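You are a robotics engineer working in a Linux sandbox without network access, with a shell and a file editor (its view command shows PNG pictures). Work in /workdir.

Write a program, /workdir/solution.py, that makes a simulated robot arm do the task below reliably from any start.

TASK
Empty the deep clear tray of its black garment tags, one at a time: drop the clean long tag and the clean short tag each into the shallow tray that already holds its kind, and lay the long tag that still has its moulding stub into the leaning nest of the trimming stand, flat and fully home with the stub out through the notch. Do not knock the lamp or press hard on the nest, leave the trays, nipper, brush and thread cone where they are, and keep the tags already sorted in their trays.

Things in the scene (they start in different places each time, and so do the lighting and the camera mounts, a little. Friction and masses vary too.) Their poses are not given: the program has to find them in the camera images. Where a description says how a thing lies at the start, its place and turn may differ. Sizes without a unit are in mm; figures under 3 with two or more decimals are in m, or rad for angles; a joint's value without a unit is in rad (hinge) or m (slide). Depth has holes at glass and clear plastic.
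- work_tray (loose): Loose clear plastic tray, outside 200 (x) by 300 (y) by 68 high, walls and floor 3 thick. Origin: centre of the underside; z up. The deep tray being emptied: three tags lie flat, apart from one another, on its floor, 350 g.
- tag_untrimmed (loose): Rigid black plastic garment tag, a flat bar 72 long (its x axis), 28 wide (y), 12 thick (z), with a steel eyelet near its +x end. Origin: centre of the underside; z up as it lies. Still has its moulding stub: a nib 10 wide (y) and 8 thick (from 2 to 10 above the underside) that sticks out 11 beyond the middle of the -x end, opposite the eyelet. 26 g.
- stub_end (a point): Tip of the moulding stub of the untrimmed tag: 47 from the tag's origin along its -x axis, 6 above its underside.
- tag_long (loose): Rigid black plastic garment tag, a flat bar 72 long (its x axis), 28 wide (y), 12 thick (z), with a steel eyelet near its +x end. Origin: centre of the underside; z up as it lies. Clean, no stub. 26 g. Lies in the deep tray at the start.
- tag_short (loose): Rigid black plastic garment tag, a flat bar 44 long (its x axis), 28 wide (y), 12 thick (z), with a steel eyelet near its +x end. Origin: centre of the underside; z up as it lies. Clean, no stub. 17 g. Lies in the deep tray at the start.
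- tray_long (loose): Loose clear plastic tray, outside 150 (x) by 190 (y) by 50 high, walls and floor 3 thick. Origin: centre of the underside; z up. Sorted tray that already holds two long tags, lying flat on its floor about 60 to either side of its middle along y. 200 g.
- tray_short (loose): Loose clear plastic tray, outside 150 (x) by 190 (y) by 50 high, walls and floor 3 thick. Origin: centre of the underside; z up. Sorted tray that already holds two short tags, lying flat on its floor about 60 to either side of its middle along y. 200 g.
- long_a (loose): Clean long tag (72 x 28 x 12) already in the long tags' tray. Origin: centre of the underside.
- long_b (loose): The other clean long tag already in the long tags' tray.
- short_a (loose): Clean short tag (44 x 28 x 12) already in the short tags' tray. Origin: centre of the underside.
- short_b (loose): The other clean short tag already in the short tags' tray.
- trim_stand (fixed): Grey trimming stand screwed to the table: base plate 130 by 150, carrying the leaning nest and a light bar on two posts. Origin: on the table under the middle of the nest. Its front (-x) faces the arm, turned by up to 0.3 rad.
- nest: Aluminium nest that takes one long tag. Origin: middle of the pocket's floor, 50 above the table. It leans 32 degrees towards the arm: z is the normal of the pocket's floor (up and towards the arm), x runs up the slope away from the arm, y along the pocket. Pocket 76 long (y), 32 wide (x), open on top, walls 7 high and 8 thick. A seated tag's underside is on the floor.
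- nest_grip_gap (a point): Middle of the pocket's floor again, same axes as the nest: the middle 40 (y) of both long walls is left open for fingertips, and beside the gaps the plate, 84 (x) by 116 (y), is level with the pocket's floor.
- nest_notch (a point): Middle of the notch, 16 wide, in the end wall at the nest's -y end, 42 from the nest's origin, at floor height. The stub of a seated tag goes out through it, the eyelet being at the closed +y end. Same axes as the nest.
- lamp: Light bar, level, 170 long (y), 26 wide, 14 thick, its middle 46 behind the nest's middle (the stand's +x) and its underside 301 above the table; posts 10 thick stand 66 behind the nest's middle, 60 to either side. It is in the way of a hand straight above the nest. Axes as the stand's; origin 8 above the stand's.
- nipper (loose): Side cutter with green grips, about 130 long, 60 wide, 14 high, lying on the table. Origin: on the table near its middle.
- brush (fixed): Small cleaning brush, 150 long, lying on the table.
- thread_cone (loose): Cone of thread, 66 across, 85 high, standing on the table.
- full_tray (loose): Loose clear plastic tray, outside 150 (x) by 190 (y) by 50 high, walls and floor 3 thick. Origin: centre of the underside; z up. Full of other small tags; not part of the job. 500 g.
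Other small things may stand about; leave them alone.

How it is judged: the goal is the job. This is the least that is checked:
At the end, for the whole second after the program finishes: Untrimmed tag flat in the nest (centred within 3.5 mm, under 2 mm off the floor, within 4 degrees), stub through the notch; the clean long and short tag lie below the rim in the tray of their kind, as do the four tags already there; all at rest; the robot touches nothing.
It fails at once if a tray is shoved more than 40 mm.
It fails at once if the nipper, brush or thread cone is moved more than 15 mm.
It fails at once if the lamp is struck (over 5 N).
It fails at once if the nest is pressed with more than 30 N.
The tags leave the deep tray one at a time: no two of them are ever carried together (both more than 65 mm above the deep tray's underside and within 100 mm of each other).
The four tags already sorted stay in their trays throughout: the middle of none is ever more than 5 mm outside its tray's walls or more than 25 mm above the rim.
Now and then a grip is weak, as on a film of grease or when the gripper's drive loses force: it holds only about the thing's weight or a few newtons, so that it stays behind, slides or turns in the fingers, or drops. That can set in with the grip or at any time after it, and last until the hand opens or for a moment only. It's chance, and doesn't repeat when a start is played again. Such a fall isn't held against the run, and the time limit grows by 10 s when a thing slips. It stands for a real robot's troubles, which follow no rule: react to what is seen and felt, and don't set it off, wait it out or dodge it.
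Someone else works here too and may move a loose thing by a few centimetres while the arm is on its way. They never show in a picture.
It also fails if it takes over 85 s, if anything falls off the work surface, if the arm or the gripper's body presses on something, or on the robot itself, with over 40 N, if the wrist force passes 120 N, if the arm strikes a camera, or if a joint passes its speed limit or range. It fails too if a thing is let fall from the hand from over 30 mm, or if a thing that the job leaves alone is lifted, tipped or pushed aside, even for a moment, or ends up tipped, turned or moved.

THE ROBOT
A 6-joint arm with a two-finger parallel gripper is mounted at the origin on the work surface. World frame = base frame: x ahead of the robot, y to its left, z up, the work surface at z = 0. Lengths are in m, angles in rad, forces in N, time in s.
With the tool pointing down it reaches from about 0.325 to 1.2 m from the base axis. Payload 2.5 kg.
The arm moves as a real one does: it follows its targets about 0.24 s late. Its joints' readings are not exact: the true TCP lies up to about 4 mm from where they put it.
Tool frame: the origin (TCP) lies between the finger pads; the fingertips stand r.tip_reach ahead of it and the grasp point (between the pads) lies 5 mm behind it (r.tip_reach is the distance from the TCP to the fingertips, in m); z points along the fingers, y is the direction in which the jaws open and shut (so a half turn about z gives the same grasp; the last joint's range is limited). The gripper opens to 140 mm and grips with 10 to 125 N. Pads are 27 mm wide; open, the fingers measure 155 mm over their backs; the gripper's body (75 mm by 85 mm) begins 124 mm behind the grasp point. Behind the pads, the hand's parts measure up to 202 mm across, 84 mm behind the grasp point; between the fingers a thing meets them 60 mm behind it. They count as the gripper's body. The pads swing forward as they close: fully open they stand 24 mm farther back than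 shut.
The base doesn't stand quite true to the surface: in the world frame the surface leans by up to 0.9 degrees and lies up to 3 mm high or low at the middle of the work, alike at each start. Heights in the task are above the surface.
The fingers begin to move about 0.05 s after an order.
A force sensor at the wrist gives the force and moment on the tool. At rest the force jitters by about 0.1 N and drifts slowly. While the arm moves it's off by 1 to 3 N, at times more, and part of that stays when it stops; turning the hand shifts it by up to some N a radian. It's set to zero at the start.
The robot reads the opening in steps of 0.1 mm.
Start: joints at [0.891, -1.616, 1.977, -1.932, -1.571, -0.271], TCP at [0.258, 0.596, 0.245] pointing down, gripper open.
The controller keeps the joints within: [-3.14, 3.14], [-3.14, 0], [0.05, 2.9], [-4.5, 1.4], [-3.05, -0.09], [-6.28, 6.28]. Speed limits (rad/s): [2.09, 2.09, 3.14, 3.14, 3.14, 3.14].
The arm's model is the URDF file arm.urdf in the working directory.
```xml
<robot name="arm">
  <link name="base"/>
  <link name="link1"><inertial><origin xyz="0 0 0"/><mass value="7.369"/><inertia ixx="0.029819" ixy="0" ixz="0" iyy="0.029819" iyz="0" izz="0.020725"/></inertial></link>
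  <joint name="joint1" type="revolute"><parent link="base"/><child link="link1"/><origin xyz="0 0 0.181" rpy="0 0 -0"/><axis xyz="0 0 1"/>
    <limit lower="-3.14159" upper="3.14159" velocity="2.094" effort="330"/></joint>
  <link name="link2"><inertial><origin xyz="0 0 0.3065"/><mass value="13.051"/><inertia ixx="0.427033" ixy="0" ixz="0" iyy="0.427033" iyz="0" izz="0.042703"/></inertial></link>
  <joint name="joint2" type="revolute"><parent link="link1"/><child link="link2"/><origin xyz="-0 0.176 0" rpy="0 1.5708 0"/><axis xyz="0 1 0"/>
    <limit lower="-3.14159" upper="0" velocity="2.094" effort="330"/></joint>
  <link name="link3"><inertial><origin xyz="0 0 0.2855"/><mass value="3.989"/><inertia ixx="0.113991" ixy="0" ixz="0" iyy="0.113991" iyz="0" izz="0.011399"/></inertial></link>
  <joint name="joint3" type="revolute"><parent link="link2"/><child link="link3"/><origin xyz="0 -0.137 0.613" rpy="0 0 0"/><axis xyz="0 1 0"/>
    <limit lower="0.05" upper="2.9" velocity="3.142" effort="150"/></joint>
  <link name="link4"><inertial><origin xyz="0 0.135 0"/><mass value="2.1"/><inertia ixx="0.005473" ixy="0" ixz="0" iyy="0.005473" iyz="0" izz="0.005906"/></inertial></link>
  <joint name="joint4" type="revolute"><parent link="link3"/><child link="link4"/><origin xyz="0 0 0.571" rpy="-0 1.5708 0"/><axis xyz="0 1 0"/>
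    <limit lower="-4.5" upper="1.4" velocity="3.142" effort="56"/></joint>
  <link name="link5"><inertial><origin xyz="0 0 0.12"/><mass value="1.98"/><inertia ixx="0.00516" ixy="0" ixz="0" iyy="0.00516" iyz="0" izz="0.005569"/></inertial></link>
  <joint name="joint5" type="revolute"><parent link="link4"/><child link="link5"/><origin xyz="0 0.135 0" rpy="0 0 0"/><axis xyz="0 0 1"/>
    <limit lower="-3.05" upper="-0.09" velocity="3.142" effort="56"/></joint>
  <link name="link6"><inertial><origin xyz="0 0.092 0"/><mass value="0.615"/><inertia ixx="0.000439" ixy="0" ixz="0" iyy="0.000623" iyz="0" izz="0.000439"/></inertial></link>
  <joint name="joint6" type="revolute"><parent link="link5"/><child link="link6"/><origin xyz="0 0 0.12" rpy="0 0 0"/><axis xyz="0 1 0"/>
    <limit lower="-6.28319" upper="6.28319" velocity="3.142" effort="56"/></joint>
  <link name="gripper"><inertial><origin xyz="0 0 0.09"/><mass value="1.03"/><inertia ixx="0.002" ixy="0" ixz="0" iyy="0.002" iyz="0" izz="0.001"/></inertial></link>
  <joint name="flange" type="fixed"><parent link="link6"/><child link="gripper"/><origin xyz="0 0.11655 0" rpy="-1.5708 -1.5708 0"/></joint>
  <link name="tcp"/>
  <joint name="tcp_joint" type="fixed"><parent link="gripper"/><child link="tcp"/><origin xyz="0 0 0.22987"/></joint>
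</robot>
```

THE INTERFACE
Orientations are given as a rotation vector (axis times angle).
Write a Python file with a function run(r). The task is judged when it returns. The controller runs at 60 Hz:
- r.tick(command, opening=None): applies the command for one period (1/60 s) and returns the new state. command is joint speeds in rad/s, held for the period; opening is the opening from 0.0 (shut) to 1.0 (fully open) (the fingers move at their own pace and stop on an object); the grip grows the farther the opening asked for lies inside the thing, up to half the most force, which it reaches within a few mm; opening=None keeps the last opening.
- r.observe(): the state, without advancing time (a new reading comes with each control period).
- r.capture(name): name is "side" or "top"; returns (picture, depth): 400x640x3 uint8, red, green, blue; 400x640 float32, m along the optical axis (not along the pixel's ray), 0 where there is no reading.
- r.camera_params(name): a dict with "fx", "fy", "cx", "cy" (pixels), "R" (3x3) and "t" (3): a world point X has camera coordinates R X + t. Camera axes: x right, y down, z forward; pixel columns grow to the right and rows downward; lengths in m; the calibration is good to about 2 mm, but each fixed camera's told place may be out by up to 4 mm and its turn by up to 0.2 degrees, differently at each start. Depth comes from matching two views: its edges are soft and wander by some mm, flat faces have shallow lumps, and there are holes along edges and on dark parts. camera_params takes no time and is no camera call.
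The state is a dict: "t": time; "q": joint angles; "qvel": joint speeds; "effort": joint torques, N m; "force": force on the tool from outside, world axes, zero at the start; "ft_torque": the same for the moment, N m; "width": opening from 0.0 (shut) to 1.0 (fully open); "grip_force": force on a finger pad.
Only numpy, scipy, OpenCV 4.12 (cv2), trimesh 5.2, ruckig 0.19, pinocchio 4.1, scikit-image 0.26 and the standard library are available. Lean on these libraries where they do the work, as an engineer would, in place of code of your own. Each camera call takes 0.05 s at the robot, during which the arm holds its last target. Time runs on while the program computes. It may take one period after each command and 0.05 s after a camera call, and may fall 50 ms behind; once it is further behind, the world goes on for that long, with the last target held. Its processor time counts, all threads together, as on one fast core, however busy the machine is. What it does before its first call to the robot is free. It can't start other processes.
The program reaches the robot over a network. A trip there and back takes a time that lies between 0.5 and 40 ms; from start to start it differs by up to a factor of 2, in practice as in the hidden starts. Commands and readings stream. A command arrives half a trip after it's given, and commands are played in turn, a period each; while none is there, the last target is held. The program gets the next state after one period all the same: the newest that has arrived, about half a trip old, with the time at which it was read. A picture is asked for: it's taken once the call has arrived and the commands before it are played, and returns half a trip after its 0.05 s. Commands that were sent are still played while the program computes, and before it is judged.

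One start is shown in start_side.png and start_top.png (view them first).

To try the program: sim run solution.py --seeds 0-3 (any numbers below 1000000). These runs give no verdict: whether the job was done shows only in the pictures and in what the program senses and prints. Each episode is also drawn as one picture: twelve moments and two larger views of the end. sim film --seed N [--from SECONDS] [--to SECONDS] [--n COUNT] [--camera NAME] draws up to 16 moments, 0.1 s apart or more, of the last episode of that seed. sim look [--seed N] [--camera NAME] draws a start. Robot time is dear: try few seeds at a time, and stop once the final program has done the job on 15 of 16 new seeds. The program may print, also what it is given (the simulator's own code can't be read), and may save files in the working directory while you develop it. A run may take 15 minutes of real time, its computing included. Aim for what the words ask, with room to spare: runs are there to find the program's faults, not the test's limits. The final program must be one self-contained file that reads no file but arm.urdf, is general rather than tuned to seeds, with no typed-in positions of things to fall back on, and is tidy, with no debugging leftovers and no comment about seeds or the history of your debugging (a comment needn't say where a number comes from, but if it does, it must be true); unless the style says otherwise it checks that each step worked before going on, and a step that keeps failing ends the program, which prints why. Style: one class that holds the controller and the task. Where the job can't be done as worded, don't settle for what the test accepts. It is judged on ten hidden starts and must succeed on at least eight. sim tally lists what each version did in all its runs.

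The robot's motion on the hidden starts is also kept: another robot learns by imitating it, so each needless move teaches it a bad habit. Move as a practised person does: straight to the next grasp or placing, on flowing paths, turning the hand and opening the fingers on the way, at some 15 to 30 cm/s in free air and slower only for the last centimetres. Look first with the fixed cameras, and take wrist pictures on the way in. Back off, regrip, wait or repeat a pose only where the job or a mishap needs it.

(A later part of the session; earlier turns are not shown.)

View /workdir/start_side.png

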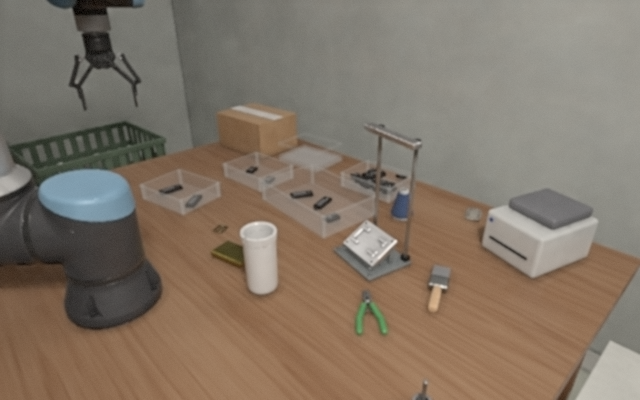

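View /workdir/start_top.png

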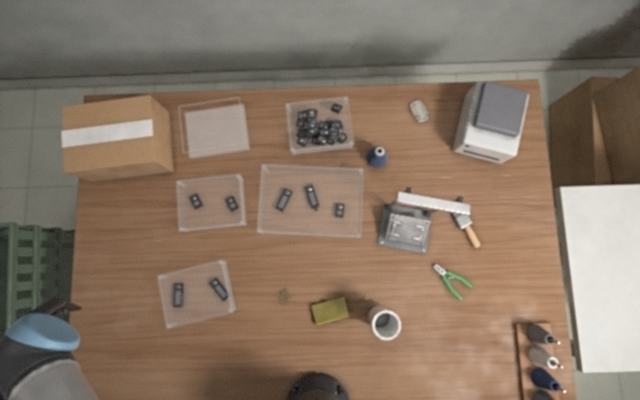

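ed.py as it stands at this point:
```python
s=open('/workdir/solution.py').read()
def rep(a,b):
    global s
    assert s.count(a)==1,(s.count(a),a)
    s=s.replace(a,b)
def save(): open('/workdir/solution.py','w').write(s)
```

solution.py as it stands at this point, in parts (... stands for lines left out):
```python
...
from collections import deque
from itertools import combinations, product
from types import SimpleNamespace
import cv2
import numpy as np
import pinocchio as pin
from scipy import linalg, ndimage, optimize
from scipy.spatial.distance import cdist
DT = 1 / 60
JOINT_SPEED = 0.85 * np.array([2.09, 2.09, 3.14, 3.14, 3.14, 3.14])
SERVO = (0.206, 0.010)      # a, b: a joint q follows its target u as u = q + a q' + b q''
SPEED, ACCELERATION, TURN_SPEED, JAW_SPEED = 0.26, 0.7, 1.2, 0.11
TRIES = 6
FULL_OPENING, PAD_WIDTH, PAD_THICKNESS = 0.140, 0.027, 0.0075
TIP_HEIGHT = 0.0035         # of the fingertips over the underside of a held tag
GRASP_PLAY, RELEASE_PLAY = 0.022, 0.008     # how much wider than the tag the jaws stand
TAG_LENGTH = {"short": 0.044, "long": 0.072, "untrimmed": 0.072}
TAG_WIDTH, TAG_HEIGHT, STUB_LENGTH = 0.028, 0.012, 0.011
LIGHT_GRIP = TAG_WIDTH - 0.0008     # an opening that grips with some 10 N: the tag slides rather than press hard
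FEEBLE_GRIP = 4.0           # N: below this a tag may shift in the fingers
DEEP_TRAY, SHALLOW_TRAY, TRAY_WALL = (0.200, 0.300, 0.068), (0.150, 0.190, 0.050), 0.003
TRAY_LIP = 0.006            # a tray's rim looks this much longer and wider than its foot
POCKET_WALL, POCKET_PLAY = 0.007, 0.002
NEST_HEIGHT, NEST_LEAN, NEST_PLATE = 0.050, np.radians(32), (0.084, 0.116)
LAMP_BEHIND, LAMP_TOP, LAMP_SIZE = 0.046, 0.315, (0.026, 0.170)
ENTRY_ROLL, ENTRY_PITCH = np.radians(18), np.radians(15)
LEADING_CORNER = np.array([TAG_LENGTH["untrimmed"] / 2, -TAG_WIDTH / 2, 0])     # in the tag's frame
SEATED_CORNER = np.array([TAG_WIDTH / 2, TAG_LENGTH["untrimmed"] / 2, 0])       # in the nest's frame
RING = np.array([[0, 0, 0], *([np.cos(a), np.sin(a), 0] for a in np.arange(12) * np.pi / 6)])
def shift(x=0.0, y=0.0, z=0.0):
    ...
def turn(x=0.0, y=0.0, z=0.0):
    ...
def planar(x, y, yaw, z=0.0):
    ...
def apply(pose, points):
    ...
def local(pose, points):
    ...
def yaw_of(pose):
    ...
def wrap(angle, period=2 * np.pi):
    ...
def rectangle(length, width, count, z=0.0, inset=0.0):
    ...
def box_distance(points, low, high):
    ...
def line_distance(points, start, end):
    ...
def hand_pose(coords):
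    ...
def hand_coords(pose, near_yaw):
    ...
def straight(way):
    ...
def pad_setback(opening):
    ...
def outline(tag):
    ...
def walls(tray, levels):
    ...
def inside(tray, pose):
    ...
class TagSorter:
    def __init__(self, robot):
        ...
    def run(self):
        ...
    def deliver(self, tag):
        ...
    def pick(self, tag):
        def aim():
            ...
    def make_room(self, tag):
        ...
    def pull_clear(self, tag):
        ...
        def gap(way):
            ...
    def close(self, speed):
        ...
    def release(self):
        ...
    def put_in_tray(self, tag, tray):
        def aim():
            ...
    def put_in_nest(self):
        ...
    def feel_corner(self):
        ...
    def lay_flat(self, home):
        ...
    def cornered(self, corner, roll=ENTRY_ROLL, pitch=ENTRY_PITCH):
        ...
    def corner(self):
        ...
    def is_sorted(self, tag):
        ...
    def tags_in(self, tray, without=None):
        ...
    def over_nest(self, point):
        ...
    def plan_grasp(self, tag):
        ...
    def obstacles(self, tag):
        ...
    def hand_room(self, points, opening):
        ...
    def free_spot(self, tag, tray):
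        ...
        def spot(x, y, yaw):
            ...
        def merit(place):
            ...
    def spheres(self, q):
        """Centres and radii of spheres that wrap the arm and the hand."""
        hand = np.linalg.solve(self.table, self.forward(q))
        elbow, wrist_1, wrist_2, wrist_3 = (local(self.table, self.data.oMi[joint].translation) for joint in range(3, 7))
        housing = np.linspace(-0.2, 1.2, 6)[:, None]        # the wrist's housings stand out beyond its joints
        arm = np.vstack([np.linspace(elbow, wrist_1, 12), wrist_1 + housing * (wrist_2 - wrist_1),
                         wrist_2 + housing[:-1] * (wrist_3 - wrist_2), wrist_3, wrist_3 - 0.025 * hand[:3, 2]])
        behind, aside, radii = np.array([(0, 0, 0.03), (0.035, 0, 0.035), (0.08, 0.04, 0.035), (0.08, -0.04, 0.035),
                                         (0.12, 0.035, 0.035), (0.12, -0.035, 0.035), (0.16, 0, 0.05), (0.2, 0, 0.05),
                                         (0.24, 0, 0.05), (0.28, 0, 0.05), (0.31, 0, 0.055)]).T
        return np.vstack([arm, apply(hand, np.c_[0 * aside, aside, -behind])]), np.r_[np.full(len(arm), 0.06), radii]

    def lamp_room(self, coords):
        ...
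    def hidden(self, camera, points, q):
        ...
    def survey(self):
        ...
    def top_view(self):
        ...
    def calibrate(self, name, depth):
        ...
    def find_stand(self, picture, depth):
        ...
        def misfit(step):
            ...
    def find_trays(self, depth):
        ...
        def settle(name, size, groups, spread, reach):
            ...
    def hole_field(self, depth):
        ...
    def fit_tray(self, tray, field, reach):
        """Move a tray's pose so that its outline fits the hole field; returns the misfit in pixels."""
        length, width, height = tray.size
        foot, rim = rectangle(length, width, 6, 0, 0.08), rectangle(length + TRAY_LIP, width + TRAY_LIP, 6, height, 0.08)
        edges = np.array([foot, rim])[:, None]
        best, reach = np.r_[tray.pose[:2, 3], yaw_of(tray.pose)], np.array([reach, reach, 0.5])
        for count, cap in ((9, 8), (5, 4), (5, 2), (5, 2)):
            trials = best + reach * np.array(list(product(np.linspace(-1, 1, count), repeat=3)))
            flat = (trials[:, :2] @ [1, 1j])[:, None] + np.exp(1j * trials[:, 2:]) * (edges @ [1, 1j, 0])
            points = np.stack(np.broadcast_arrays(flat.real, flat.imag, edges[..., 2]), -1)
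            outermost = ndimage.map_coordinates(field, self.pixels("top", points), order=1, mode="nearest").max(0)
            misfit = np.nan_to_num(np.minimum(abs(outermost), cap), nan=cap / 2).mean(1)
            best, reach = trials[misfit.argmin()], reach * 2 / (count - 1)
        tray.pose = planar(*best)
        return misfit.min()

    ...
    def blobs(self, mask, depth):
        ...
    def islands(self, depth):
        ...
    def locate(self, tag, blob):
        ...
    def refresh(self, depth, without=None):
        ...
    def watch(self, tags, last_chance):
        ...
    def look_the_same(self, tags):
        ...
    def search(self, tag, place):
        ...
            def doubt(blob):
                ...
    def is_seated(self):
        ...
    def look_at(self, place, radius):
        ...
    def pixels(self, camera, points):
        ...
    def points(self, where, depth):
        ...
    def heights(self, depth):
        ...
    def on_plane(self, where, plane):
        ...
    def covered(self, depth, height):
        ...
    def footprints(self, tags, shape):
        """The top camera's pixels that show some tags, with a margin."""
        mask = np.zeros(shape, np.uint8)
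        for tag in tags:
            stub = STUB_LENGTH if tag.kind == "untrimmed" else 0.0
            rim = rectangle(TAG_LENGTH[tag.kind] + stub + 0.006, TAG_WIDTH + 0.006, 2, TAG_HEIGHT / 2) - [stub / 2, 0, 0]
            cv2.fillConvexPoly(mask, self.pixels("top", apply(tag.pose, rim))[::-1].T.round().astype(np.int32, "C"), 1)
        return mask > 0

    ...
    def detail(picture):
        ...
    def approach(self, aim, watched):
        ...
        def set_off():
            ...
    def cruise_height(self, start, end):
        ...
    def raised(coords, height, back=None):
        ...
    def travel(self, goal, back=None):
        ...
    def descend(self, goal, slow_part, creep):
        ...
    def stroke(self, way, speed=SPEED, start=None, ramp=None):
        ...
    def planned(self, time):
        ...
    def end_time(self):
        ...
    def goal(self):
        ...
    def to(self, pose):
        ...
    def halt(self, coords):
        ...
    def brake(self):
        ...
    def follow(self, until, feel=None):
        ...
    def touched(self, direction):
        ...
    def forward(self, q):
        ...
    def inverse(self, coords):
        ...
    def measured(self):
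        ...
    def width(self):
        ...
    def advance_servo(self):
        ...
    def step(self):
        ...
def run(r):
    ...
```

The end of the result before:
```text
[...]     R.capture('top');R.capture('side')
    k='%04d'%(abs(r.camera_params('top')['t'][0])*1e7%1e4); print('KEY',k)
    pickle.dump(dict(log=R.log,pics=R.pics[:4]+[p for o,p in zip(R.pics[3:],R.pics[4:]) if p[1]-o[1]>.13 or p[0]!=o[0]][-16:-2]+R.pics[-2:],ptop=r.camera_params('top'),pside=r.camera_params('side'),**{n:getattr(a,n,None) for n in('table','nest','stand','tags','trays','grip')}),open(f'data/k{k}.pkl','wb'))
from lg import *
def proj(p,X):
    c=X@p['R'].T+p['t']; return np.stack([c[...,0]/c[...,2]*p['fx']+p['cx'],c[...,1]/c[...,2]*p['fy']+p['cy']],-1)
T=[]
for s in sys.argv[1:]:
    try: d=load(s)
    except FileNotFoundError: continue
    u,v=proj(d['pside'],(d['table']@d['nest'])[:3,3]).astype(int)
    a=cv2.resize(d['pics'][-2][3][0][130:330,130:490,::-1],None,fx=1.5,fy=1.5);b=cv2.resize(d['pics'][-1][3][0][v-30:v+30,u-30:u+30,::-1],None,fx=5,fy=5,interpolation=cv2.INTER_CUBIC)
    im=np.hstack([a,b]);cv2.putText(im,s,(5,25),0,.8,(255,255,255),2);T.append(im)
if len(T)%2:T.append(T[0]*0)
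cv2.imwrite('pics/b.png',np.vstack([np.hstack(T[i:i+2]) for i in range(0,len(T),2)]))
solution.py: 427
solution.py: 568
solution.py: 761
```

```bash
cd /workdir && python3 - <<'E'
from ed import *
rep("""        elbow, wrist_1, wrist_2, wrist_3 = (local(self.table, self.data.oMi[joint].translation) for joint in range(3, 7))""",
"""        elbow, wrist_1, wrist_2, wrist_3 = (local(self.table, self.data.oMi[i].translation) for i in range(3, 7))""")
rep("""        foot, rim = rectangle(length, width, 6, 0, 0.08), rectangle(length + TRAY_LIP, width + TRAY_LIP, 6, height, 0.08)
""","""        foot = rectangle(length, width, 6, 0, 0.08)
        rim = rectangle(length + TRAY_LIP, width + TRAY_LIP, 6, height, 0.08)
""")
rep("""            rim = rectangle(TAG_LENGTH[tag.kind] + stub + 0.006, TAG_WIDTH + 0.006, 2, TAG_HEIGHT / 2) - [stub / 2, 0, 0]
""","""            length = TAG_LENGTH[tag.kind] + stub
            rim = rectangle(length + 0.006, TAG_WIDTH + 0.006, 2, TAG_HEIGHT / 2) - [stub / 2, 0, 0]
""")
save()
E
awk 'length>120{print FILENAME": "FNR}' solution.py; python3 -m pyflakes solution.py 2>&1 | head; sim run solution.py --seeds 200-203
```

```text
seed 200: ran (27.95 s, 0.08 s of it while the program computed)
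  peaks (forces smoothed over 0.04 s; joint_speed as a share of its limit): {'wrist_N': 11.14, 'joint_speed': 0.44}
  printed:
    Done after 26.2 s: both clean tags are seen in their trays, the third in the nest.
seed 201: ran (28.77 s, 0.08 s of it while the program computed)
  peaks (forces smoothed over 0.04 s; joint_speed as a share of its limit): {'wrist_N': 12.16, 'joint_speed': 0.52}
  printed:
    Done after 27.0 s: both clean tags are seen in their trays, the third in the nest.
seed 202: ran (26.68 s, 0.09 s of it while the program computed)
  peaks (forces smoothed over 0.04 s; joint_speed as a share of its limit): {'wrist_N': 14.71, 'joint_speed': 0.47}
  printed:
    Done after 24.9 s: both clean tags are seen in their trays, the third in the nest.
seed 203: ran (26.34 s, 0.09 s of it while the program computed)
  peaks (forces smoothed over 0.04 s; joint_speed as a share of its limit): {'wrist_N': 15.34, 'joint_speed': 0.53}
  printed:
    Done after 24.6 s: both clean tags are seen in their trays, the third in the nest.
seed 200 drawn, picture: /workdir/pics/film_96_200.png
seed 201 drawn, picture: /workdir/pics/film_96_201.png
seed 202 drawn, picture: /workdir/pics/film_96_202.png
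seed 203 drawn, picture: /workdir/pics/film_96_203.png
4 run
```

View /workdir/pics/film_96_200.png

View /workdir/pics/film_96_201.png

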